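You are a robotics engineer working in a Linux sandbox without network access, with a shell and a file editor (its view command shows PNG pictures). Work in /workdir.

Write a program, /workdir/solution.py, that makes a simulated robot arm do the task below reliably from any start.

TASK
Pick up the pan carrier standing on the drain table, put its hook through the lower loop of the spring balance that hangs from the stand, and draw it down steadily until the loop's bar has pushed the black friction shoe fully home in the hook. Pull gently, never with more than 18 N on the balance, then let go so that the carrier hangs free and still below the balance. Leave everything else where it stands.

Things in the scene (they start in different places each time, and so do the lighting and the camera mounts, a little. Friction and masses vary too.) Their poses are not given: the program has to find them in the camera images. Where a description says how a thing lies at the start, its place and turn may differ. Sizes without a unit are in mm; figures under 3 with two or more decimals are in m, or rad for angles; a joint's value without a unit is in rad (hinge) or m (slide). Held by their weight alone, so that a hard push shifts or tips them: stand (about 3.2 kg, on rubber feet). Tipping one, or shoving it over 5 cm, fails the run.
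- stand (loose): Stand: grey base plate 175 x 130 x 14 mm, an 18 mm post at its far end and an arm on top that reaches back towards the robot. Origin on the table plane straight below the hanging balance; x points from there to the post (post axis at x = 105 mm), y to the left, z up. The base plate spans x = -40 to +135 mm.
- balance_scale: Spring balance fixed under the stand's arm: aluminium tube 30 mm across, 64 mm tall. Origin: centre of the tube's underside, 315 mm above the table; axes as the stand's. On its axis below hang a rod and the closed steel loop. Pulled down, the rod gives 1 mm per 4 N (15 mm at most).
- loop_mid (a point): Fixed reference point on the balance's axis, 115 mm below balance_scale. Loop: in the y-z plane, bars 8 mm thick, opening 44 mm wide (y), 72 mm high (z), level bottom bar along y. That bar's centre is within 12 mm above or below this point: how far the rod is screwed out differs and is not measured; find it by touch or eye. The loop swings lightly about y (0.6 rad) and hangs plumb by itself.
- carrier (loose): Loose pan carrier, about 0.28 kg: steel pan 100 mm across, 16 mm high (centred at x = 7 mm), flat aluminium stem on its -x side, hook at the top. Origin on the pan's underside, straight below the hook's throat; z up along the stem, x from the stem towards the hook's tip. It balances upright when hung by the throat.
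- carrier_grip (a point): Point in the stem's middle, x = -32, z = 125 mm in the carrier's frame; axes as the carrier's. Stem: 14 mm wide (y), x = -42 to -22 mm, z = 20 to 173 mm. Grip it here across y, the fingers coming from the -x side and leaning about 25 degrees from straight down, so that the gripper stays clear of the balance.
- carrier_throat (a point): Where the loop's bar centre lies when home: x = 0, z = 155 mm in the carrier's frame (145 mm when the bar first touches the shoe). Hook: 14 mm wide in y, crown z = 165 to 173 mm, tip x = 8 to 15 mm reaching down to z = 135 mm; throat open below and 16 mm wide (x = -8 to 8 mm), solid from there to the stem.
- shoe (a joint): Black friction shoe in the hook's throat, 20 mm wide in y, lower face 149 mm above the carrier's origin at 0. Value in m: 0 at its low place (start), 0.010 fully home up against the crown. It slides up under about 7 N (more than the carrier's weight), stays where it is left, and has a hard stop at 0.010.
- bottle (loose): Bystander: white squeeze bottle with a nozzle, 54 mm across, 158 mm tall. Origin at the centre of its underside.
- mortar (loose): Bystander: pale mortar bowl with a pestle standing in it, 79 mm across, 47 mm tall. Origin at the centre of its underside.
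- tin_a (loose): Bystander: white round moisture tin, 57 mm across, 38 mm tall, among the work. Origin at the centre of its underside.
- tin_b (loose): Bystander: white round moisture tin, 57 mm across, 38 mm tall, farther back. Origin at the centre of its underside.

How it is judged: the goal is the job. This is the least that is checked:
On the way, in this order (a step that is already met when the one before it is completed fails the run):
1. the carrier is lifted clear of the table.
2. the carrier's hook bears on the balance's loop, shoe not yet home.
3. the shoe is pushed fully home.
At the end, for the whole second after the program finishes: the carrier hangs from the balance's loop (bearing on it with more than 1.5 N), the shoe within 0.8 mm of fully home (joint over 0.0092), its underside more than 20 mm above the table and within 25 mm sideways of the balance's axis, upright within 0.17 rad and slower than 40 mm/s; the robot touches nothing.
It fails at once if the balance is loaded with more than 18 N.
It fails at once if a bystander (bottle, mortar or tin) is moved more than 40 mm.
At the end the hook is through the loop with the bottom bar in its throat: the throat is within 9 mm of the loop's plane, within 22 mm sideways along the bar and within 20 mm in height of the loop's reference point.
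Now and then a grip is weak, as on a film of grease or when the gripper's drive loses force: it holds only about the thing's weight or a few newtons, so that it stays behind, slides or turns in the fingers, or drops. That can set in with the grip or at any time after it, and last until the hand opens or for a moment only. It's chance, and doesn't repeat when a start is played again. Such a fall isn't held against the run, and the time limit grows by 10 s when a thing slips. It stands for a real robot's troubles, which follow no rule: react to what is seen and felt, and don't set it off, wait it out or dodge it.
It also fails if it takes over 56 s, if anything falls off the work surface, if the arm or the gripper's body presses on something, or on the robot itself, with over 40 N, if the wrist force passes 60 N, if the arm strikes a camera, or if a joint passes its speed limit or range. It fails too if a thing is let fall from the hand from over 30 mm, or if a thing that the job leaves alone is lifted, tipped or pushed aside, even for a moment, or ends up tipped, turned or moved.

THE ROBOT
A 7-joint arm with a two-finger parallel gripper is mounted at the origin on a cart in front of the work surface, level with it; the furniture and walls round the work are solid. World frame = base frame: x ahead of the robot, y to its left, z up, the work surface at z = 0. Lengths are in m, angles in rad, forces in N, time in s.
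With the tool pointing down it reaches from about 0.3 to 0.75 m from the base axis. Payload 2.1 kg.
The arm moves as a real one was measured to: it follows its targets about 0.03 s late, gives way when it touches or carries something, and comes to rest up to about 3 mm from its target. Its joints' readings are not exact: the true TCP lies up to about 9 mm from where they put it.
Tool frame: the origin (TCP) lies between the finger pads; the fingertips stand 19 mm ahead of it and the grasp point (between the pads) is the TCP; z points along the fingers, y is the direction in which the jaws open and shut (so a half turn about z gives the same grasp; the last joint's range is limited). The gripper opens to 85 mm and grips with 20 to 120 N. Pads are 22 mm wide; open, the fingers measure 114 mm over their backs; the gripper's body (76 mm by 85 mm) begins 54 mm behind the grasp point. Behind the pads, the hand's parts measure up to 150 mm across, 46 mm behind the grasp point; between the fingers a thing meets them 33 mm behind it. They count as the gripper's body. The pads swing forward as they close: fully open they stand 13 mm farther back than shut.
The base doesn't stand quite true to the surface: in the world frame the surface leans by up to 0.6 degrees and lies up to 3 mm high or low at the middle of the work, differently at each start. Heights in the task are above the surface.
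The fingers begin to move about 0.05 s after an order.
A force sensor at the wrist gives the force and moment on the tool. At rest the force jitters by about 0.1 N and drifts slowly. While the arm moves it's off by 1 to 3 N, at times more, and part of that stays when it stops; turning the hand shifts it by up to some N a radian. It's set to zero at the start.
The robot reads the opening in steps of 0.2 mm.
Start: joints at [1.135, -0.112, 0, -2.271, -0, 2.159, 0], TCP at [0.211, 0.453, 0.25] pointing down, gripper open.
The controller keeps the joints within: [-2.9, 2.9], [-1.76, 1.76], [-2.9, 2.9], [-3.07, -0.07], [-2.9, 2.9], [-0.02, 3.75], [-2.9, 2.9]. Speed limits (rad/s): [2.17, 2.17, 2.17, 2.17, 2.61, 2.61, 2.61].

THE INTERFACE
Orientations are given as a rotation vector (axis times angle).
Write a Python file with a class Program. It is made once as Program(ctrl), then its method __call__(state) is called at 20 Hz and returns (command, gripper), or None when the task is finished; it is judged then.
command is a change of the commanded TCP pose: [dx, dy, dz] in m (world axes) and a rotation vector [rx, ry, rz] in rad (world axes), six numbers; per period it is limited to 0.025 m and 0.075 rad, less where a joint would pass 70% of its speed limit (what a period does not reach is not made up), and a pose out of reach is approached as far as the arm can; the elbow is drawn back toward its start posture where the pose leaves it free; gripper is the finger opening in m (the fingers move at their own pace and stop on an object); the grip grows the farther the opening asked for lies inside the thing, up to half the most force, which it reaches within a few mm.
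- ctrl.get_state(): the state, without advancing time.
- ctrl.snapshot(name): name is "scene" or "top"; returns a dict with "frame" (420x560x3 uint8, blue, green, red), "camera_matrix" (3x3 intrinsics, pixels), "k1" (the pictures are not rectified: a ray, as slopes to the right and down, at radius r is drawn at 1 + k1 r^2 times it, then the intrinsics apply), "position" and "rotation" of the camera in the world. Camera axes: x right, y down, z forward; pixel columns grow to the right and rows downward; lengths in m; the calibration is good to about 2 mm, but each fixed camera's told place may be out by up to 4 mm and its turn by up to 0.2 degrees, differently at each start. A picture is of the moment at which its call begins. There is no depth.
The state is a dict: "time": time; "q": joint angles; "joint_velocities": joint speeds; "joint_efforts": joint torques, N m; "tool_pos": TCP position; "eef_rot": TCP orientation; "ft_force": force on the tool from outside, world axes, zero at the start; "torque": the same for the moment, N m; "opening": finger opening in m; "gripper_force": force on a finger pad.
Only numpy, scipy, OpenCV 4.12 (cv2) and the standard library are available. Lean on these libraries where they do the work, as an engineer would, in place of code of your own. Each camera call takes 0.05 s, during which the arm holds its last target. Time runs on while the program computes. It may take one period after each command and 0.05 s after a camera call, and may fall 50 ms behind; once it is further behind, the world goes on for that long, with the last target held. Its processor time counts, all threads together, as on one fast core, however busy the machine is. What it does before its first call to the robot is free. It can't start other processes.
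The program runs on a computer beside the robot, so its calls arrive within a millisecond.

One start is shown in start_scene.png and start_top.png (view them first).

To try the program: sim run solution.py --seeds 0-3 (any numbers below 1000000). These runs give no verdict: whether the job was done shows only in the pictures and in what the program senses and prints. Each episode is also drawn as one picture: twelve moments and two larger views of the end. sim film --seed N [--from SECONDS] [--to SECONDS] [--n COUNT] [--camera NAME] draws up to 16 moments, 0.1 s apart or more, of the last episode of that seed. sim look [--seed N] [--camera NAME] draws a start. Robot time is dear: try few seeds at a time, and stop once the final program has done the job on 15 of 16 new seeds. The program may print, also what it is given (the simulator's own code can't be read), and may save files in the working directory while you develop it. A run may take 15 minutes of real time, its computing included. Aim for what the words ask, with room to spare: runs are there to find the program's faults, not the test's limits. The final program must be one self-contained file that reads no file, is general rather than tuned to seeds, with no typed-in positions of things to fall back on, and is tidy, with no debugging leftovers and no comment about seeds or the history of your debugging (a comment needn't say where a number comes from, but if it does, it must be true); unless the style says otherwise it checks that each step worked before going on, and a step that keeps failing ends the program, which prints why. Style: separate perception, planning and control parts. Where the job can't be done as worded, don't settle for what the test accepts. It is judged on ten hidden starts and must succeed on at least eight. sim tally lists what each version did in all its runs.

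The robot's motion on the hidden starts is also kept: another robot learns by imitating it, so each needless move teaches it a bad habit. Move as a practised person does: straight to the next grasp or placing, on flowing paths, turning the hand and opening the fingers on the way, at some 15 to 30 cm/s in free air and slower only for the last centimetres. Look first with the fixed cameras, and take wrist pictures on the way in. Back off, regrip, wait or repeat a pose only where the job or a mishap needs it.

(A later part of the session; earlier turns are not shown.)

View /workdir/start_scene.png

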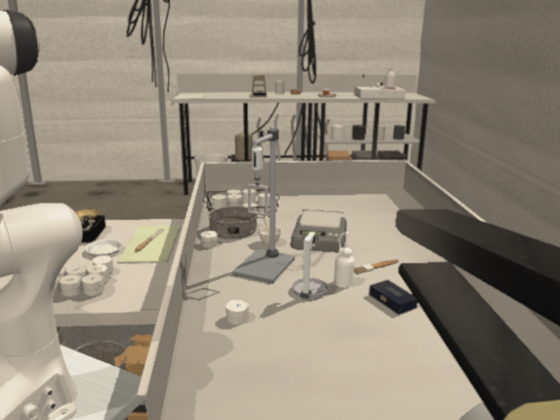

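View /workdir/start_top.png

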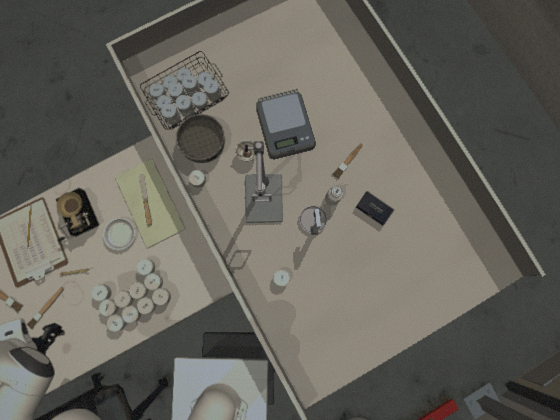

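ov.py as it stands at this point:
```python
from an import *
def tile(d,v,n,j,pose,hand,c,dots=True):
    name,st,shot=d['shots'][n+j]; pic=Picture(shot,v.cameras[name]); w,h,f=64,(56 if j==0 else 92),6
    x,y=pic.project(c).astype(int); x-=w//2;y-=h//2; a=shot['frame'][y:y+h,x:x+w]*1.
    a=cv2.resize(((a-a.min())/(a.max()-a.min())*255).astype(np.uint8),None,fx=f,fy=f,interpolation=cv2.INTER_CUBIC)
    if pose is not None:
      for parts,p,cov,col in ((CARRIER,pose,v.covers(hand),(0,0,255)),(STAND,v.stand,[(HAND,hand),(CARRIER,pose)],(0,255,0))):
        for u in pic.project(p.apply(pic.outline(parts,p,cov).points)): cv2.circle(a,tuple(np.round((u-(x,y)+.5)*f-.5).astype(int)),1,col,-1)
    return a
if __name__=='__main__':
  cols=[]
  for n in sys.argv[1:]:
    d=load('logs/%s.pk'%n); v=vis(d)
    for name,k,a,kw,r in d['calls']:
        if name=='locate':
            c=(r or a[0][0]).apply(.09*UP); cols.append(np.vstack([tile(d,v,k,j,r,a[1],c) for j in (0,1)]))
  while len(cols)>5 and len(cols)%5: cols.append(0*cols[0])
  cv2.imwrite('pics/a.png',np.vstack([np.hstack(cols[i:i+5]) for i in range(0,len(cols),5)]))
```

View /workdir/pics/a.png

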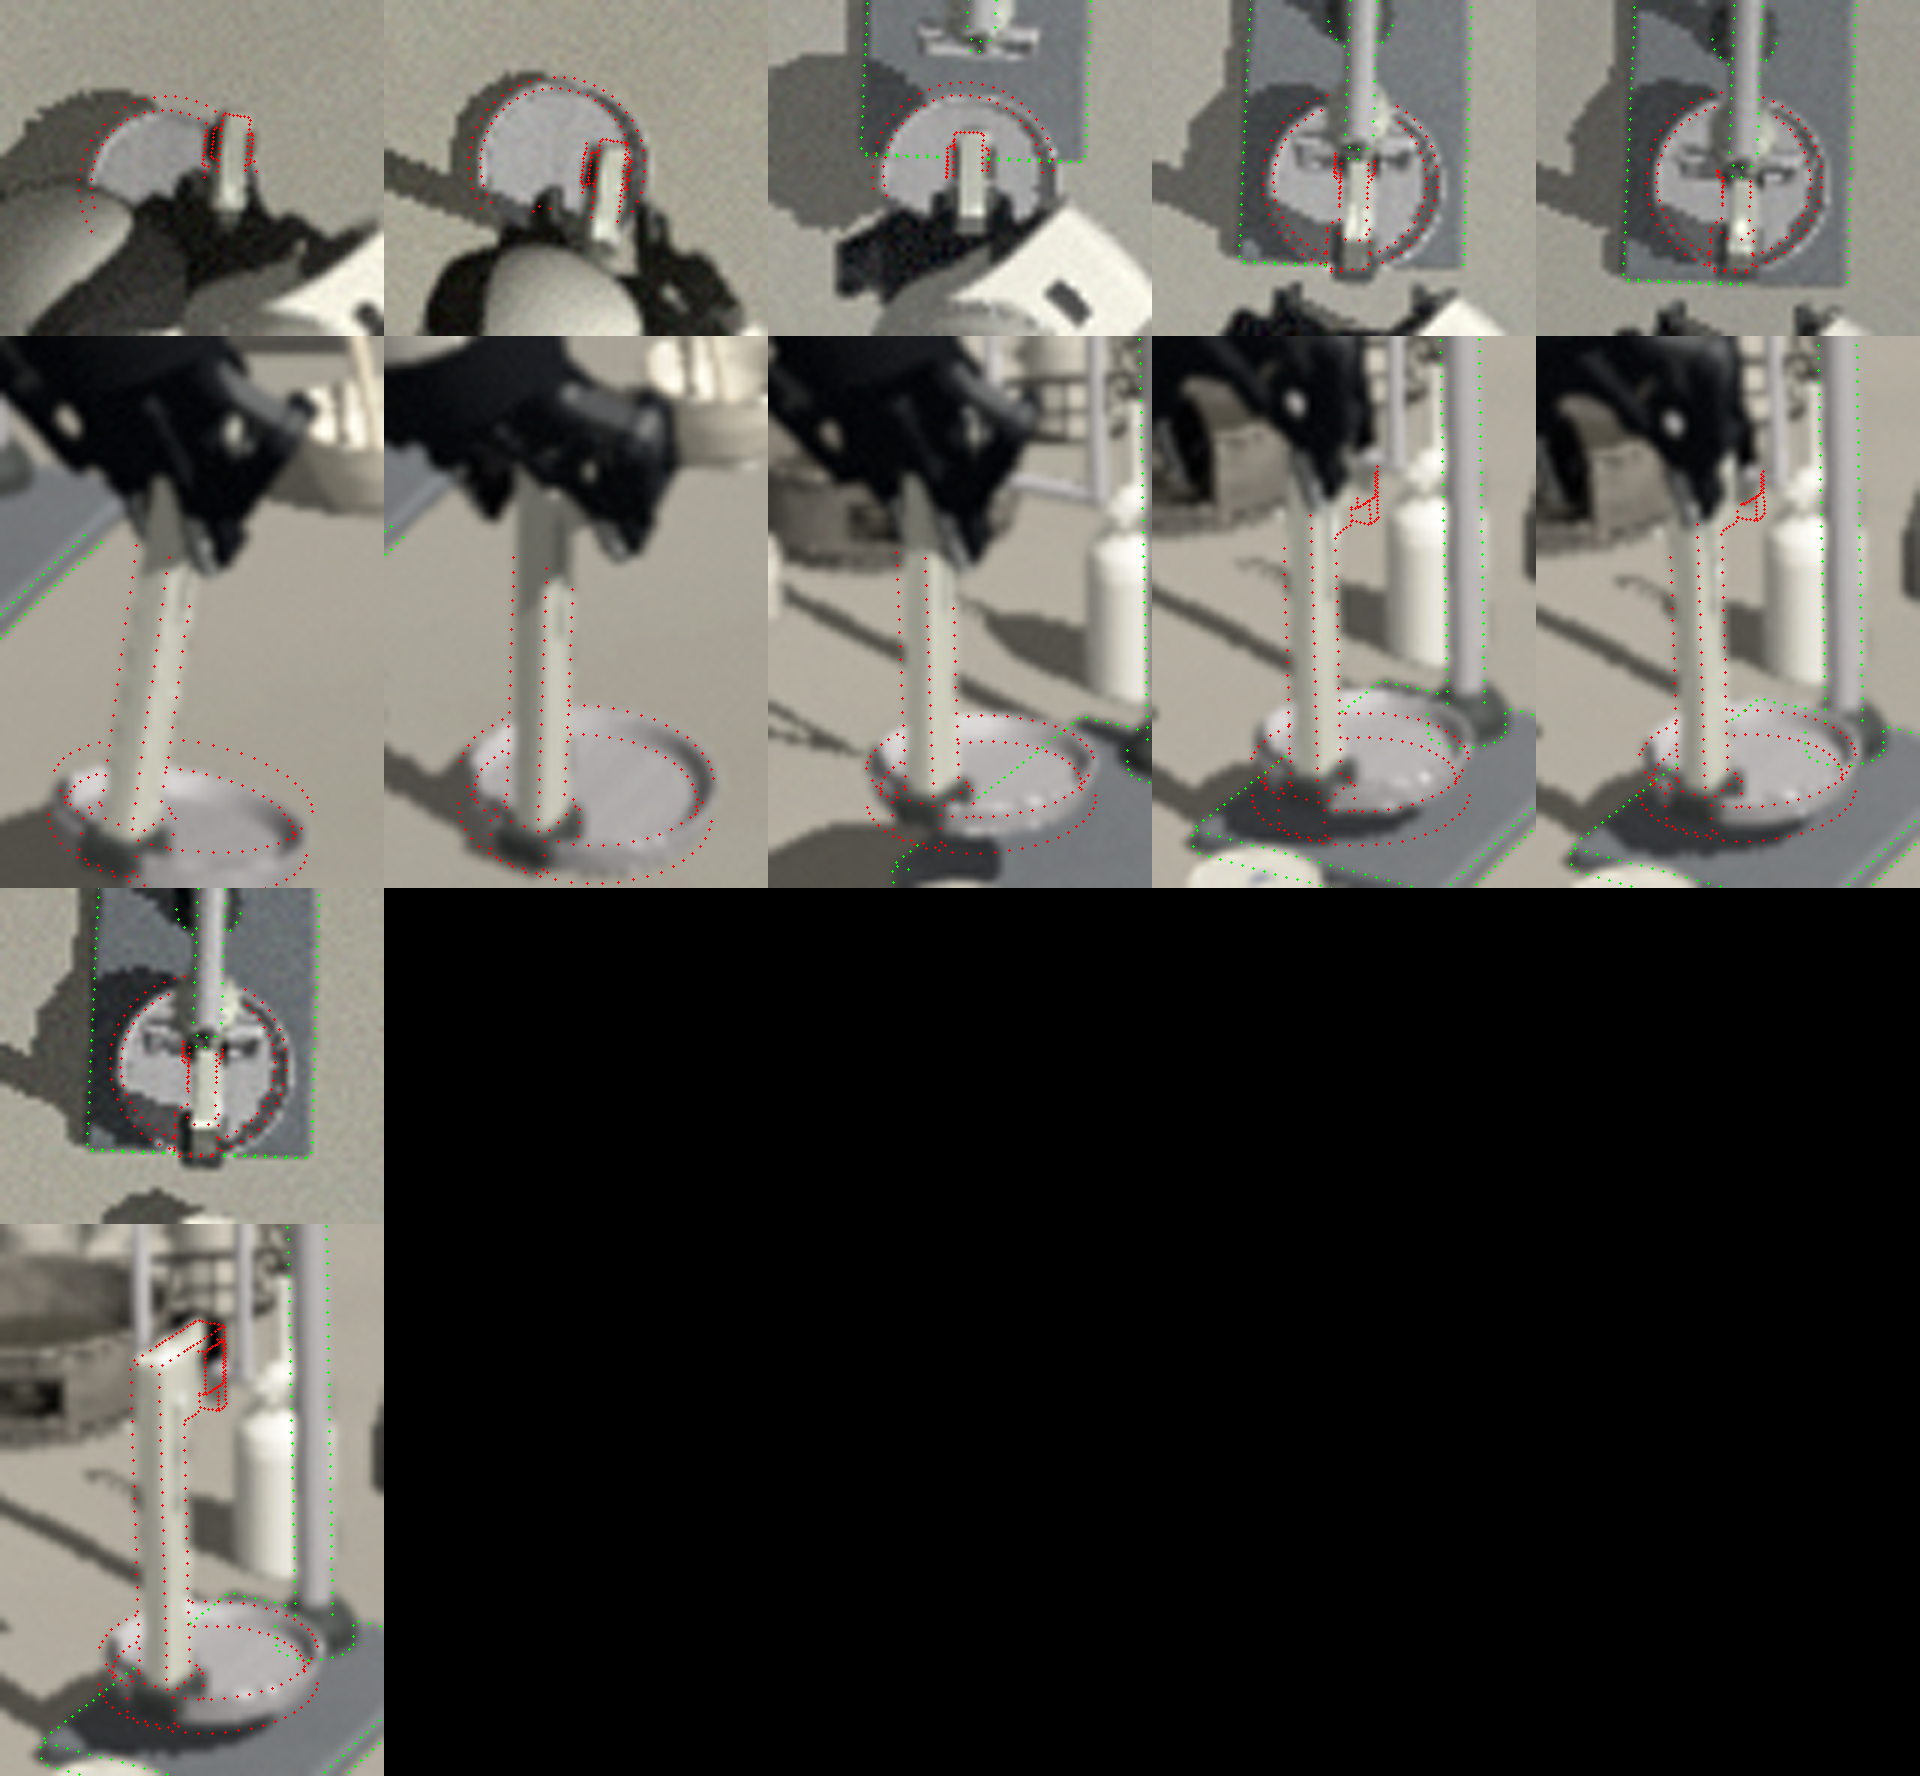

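```bash
cd /workdir && cat t10.py an.py; python3 ov.py 202506; ls -t logs | head -40
```

View /workdir/pics/a.png

```text
from an import *
import time,solution
cv2.setNumThreads(1)
class C:
    def snapshot(s,n): return s.d[n]
def fmt(v,g,pics):
    b=v.last; r=b.pose; return 'd%s p%d s%.2f,%.2f'%((g.R.T@(r.apply(THROAT)-g.apply(THROAT))*1e3).round().astype(int),r.pitch*1e3,b.support(pics[:1]),b.support(pics[1:]))
for f in sorted(glob.glob('logs/*.pk')):
    d=load(f); c=C(); c.d={s[0]:s[2] for s in d['shots'][:2]}; v=Vision(c); o=f[5:11]; neg=[]
    for name,k,a,kw,r in d['calls']:
        if name=='locate':
            c.d={s[0]:s[2] for s in d['shots'][k:k+2]}; t=time.process_time(); v.locate(*a,**kw); t=time.process_time()-t; o+=' | %-30s'%fmt(v,a[0][0],v.pictures())
        if name=='slipped':
            c.d={'scene':d['shots'][k][2]}; t=time.process_time(); o+=' S%d'%v.slipped(*a); o+='(%.2f)'%(time.process_time()-t)
    print(o,'%.2f'%t)
from solution import *
import pickle,sys,glob,os
np.set_printoptions(suppress=True,linewidth=220,precision=2)
def un(x):
    if isinstance(x,(list,tuple)):
        if len(x)==3 and isinstance(x[0],str) and x[0]=='pose': return Pose(x[1],x[2])
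        return [un(y) for y in x]
    if isinstance(x,dict): return {k:un(y) for k,y in x.items()}
    return x
def load(f):
    d=pickle.load(open(f,'rb')); 
    for k in ('calls','v','log'): d[k]=un(d[k])
    return d
H=lambda st:Pose(st['tool_pos'],rotation(st['eef_rot']))
def vis(d):
    v=Vision.__new__(Vision); v.stand,v.loop,v.carrier,v.cameras=d['v']; return v
def summary(f):
    d=load(f); log=d['log']; v=vis(d); L=v.loop
    sp=np.array([np.abs(l[1]['joint_velocities'])/np.array([2.17]*4+[2.61]*3) for l in log]); i,j=np.unravel_index(sp.argmax(),sp.shape)
    q=np.array([l[1]['q'] for l in log])
    o='%s T%.1f spd %.2f j%d@%.1f q4 %.2f'%(os.path.basename(f)[:6],log[-1][1]['time'],sp.max(),j+1,log[i][1]['time'],q[:,3].min())
    c=[l for l in log if l[0].startswith('carry.follow')]
    w=[min(l[1]['ft_force'][2] for l in c[k-3:k+1])-c[k][3] for k in range(10,len(c))]
    if w: o+=' wt %.1f'%max(w)
    for name,n,a,k,r in d['calls']:
        if name=='locate' and r is not None:
            pics=[Picture(s[2],v.cameras[s[0]]) for s in d['shots'][n:n+2]]; b=Body(CARRIER,r,None,v.covers(a[1]))
            o+=' | d%s p%.3f s%.2f,%.2f'%((r.R.T@(r.apply(THROAT)-a[0][0].apply(THROAT))*1e3).round(1),r.pitch,b.support(pics[:1]),b.support(pics[1:]))
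    p=[l for l in log if l[0].endswith('draw_down')]
    if p:
        ld=np.array([l[1]['ft_force'][2]-l[3]+2.75 for l in p]); dep=np.array([(H(l[1])@l[4]).local(L.p)[2] for l in p])*1e3
        k=np.argmax(ld>2); m=(dep>dep[k]+4)&(dep<dep[k]+9)
        o+=' | touch %.1f plateau %.1f end %.1f max %.1f'%(dep[k]-ld[k]/4,np.median(ld[m]) if m.any() else 0,dep[-1]-dep[k],max(l[1]['ft_force'][2]-l[3]+2.75 for l in log if l[0].endswith(('draw_down','ease_off'))))
    tr=[(d['shots'][n][1]['time'],r.p) for name,n,a,k,r in d['calls'] if name=='track']
    if len(tr)>1: o+=' | v %s'%np.array([np.linalg.norm((b[1]-a[1])[:2])/(b[0]-a[0])*1e3 for a,b in zip(tr,tr[1:])]).round().astype(int)
    print(o)
if __name__=='__main__':
    for f in sorted(glob.glob('logs/*.pk'),key=os.path.getmtime)[-int(sys.argv[1]):]: summary(f)
389383.pk
202506.pk
360057.pk
628935.pk
117730.pk
042247.pk
505518.pk
660148.pk
334906.pk
639876.pk
585249.pk
257477.pk
427608.pk
946183.pk
957657.pk
643330.pk
965654.pk
685476.pk
```

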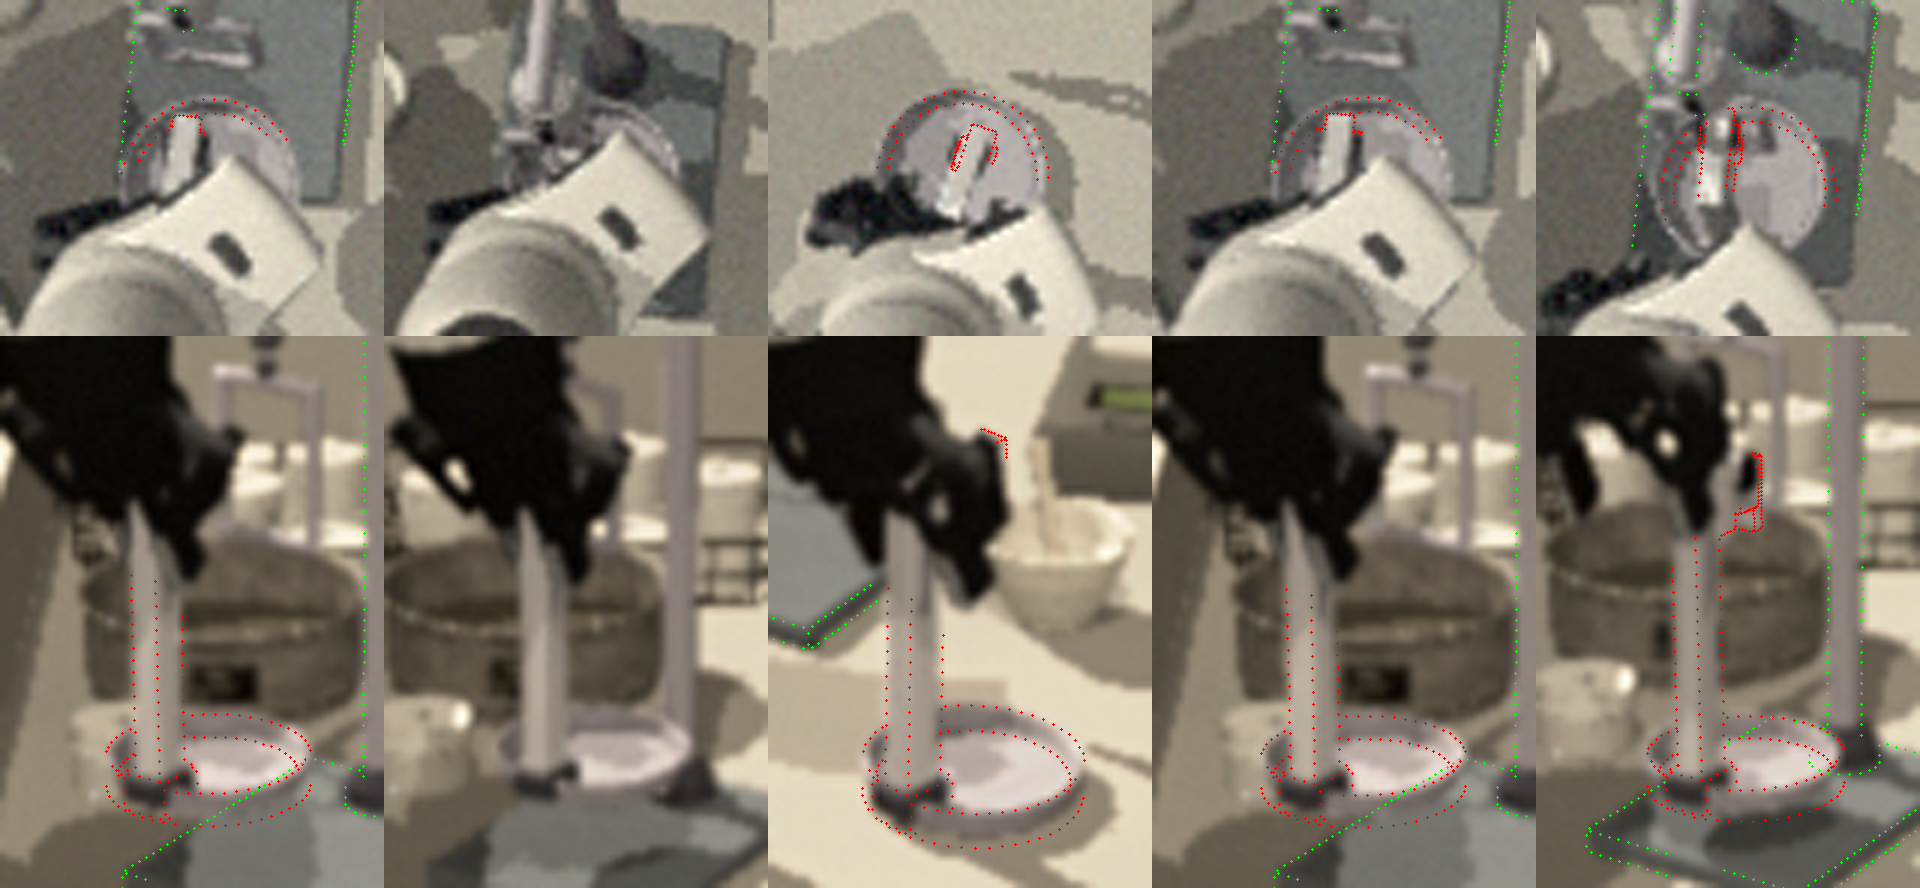

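```bash
cd /workdir && cat t12.py; cat > t13.py <<'E'
from an import *
class C:
    def snapshot(s,n): return s.d[n]
rows=[]
for f in sorted(glob.glob('logs/*.pk')):
    d=load(f); v=vis(d); pic=Picture([s for s in d['shots'] if s[0]=='top'][0][2],v.cameras['top']); v.tall_things=[]
    P=Planner(v); c=P.staged(); o=[]
    for dx in (0,.03,.06):
      cc=c.shifted(dx*AHEAD)
      o.append([len(pic.outline(CARRIER,cc,[(STAND,v.stand.shifted(dx*AHEAD)),(HAND,cc@grasp_with(np.radians(l)))]).points) for l in (20,25,33)])
    print(f[5:11],v.stand.p.round(3),'%.2f'%v.stand.yaw,pic.camera.p.round(2),o)
E
python3 t13.py; python3 t10.py
```

```text
from an import *
import time
cv2.setNumThreads(1)
class C:
    def snapshot(s,n): return s.d[n][0]
from ov import tile
cols=[]
for f in sorted(glob.glob('data/*.pkl')):
    c=C(); c.d=pickle.load(open(f,'rb')); t=time.process_time(); v=Vision(c); print(f[5:12],v.carrier.p*1e3,round(v.carrier.yaw,2),v.loop.p*1e3,round(time.process_time()-t,2))
    v.cameras={k:b.camera for k,b in v.backgrounds.items()}; d={'shots':[(n,0,c.d[n][0]) for n in('top','scene')]}; far=Pose.upright([0,1,1],0)
    cols.append(np.vstack([tile(d,v,0,j,v.carrier,far,v.carrier.apply(.085*UP))[(40 if j==0 else 0):(300 if j==0 else 552),66:306] for j in(0,1)]))
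cv2.imwrite('pics/a.png',np.vstack([np.hstack(cols[:8]),np.hstack(cols[8:])]))
042247 [ 0.68 -0.15  0.  ] -0.08 [ 0.39 -0.2   1.51] [[23, 63, 120], [13, 47, 113], [11, 31, 104]]
117730 [ 0.57 -0.2  -0.  ] -0.06 [ 0.41 -0.17  1.5 ] [[88, 120, 142], [81, 110, 137], [74, 102, 132]]
202506 [ 0.69 -0.07  0.  ] -0.06 [ 0.39 -0.18  1.51] [[12, 56, 117], [4, 37, 109], [3, 19, 98]]
257477 [ 0.6  -0.18  0.  ] -0.23 [ 0.42 -0.21  1.49] [[63, 108, 140], [55, 94, 134], [39, 82, 131]]
334906 [ 0.6  -0.14  0.  ] 0.24 [ 0.38 -0.19  1.48] [[59, 88, 115], [55, 81, 112], [53, 84, 121]]
360057 [ 0.56 -0.1  -0.  ] 0.13 [ 0.42 -0.19  1.51] [[74, 117, 142], [62, 102, 138], [56, 93, 133]]
389383 [ 0.61 -0.14 -0.  ] -0.16 [ 0.4  -0.21  1.49] [[56, 96, 135], [48, 86, 131], [32, 73, 126]]
427608 [ 0.53 -0.1   0.  ] -0.06 [ 0.39 -0.18  1.5 ] [[79, 124, 145], [64, 112, 140], [57, 96, 136]]
505518 [ 0.63 -0.19  0.  ] -0.36 [ 0.43 -0.19  1.48] [[56, 99, 137], [40, 84, 131], [31, 73, 127]]
585249 [ 0.66 -0.04  0.  ] -0.01 [ 0.39 -0.19  1.51] [[14, 58, 121], [5, 44, 114], [0, 28, 104]]
628935 [ 0.58 -0.2   0.  ] -0.50 [ 0.43 -0.2   1.52] [[81, 122, 143], [65, 109, 140], [57, 96, 136]]
639876 [ 0.66 -0.12 -0.  ] -0.21 [ 0.39 -0.19  1.48] [[27, 73, 125], [12, 57, 117], [3, 37, 111]]
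643330 [ 0.62 -0.17 -0.  ] -0.16 [ 0.4  -0.21  1.51] [[51, 92, 133], [37, 80, 128], [23, 65, 122]]
660148 [ 0.59 -0.08  0.  ] 0.32 [ 0.4  -0.19  1.5 ] [[53, 93, 130], [51, 85, 127], [43, 76, 121]]
685476 [ 0.62 -0.05  0.  ] 0.23 [ 0.43 -0.19  1.48] [[40, 83, 131], [32, 73, 126], [21, 61, 120]]
946183 [ 0.47 -0.17  0.  ] -0.39 [ 0.41 -0.19  1.48] [[107, 130, 144], [103, 132, 148], [95, 130, 147]]
957657 [ 0.5  -0.13  0.  ] -0.02 [ 0.41 -0.21  1.51] [[95, 132, 148], [83, 128, 147], [73, 120, 143]]
965654 [ 0.49 -0.18 -0.  ] 0.07 [ 0.4 -0.2  1.5] [[98, 130, 144], [90, 120, 137], [79, 106, 125]]
042247 S0(0.06) | d[-1  1 -2] p5 s0.37,0.41      | d[ 1 -2 12] p-178 s0.35,0.47   | d[ 1  1 -2] p8 s0.23,0.47      | d[-10   6  11] p4 s0.37,0.41   | d[-6 -4  0] p0 s0.36,0.43      0.23
117730 S1(0.04) | d[-2  1 -8] p171 s0.32,0.27    | d[  6  -1 -18] p1 s0.46,0.39   S0(0.04) | d[-5  4 -8] p2 s0.39,0.24      | d[  1   0 -12] p0 s0.35,0.26   | d[10  1 -5] p-2 s0.36,0.27     | d[2 0 0] p0 s0.36,0.30         0.71
202506 S0(0.04) | d[-1  2  1] p1 s0.36,0.34      | d[-2 -3  3] p-5 s0.10,0.36     | d[ 1 -2  1] p0 s0.39,0.45      S0(0.04) | d[0 2 0] p2 s0.37,0.34         | d[ 1 -1 -1] p19 s0.34,0.36     0.20
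257477 S0(0.06) | d[0 2 2] p2 s0.41,0.41         | d[-1  2 -4] p-2 s0.35,0.31     0.21
334906 S0(0.04) | d[1 8 1] p-69 s0.40,0.26       | d[-3  0 -1] p-1 s0.29,0.29     0.18
360057 S0(0.05) | d[-3 -1  0] p0 s0.43,0.42      | d[ 6  3 14] p-152 s0.36,0.43   | d[3 3 1] p0 s0.32,0.42         | d[ 4  1 -2] p-3 s0.36,0.41     0.20
389383 S0(0.07) | d[-1  4  3] p0 s0.44,0.46      | d[ 2  1 -2] p-4 s0.46,0.40     | d[-6  2 -3] p2 s0.39,0.36      0.24
427608 S0(0.06) | d[ 3  2 -2] p90 s0.44,0.42     | d[-2 -2 -2] p0 s0.38,0.35      0.29
505518 S0(0.05) | d[ 2  4 -6] p252 s0.38,0.40    | d[-1 -2  8] p255 s0.49,0.35    | d[ 2  2 -9] p5 s0.60,0.51      | d[0 0 0] p7 s0.57,0.52         S0(0.05) | d[-2  3  2] p1 s0.54,0.40      | d[ 2 -3 -3] p3 s0.35,0.33      0.22
585249 S0(0.05) | d[1 2 1] p0 s0.48,0.41         | d[0 1 0] p0 s0.40,0.36         0.18
628935 S0(0.06) | d[ 0  5 -1] p3 s0.50,0.52      | d[ 1  2 18] p-156 s0.42,0.49   | d[0 2 1] p-4 s0.42,0.48        | d[ 0  2 -3] p8 s0.39,0.46      0.23
639876 S0(0.07) | d[-1  0  0] p3 s0.52,0.39      | d[-2  0 -2] p0 s0.37,0.33      0.21
643330 S0(0.06) | d[1 3 1] p3 s0.51,0.44         | d[ 2  3 -2] p-3 s0.37,0.40     0.24
660148 S0(0.04) | d[-17 -10 -65] p-2 s0.12,0.06  | d[-14 -11  10] p-1 s0.37,0.04  | d[-383    4   13] p0 s0.10,0.12 | d[6 1 0] p390 s0.19,0.21       | d[-118 -108  -45] p1 s0.52,0.51 S1(0.04) | d[ -1   4 -13] p247 s0.41,0.47 | d[ 1 -1  1] p5 s0.55,0.54      S0(0.04) | d[-8  2  0] p2 s0.39,0.38      | d[7 0 1] p76 s0.47,0.45        0.20
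685476 S0(0.05) | d[ 4 -3 -1] p0 s0.52,0.27      | d[ 3  0 -2] p2 s0.35,0.37      0.18
946183 S0(0.04) | d[-3  2  0] p4 s0.46,0.53      | d[ 0  2 -4] p1 s0.46,0.38      0.23
957657 S0(0.07) | d[ 2  0 -1] p1 s0.43,0.44      | d[ 0  2 -1] p3 s0.39,0.38      0.22
965654 S0(0.05) | d[-3 -1 -1] p0 s0.51,0.49      | d[-1  1 -2] p-3 s0.44,0.44     0.17
```

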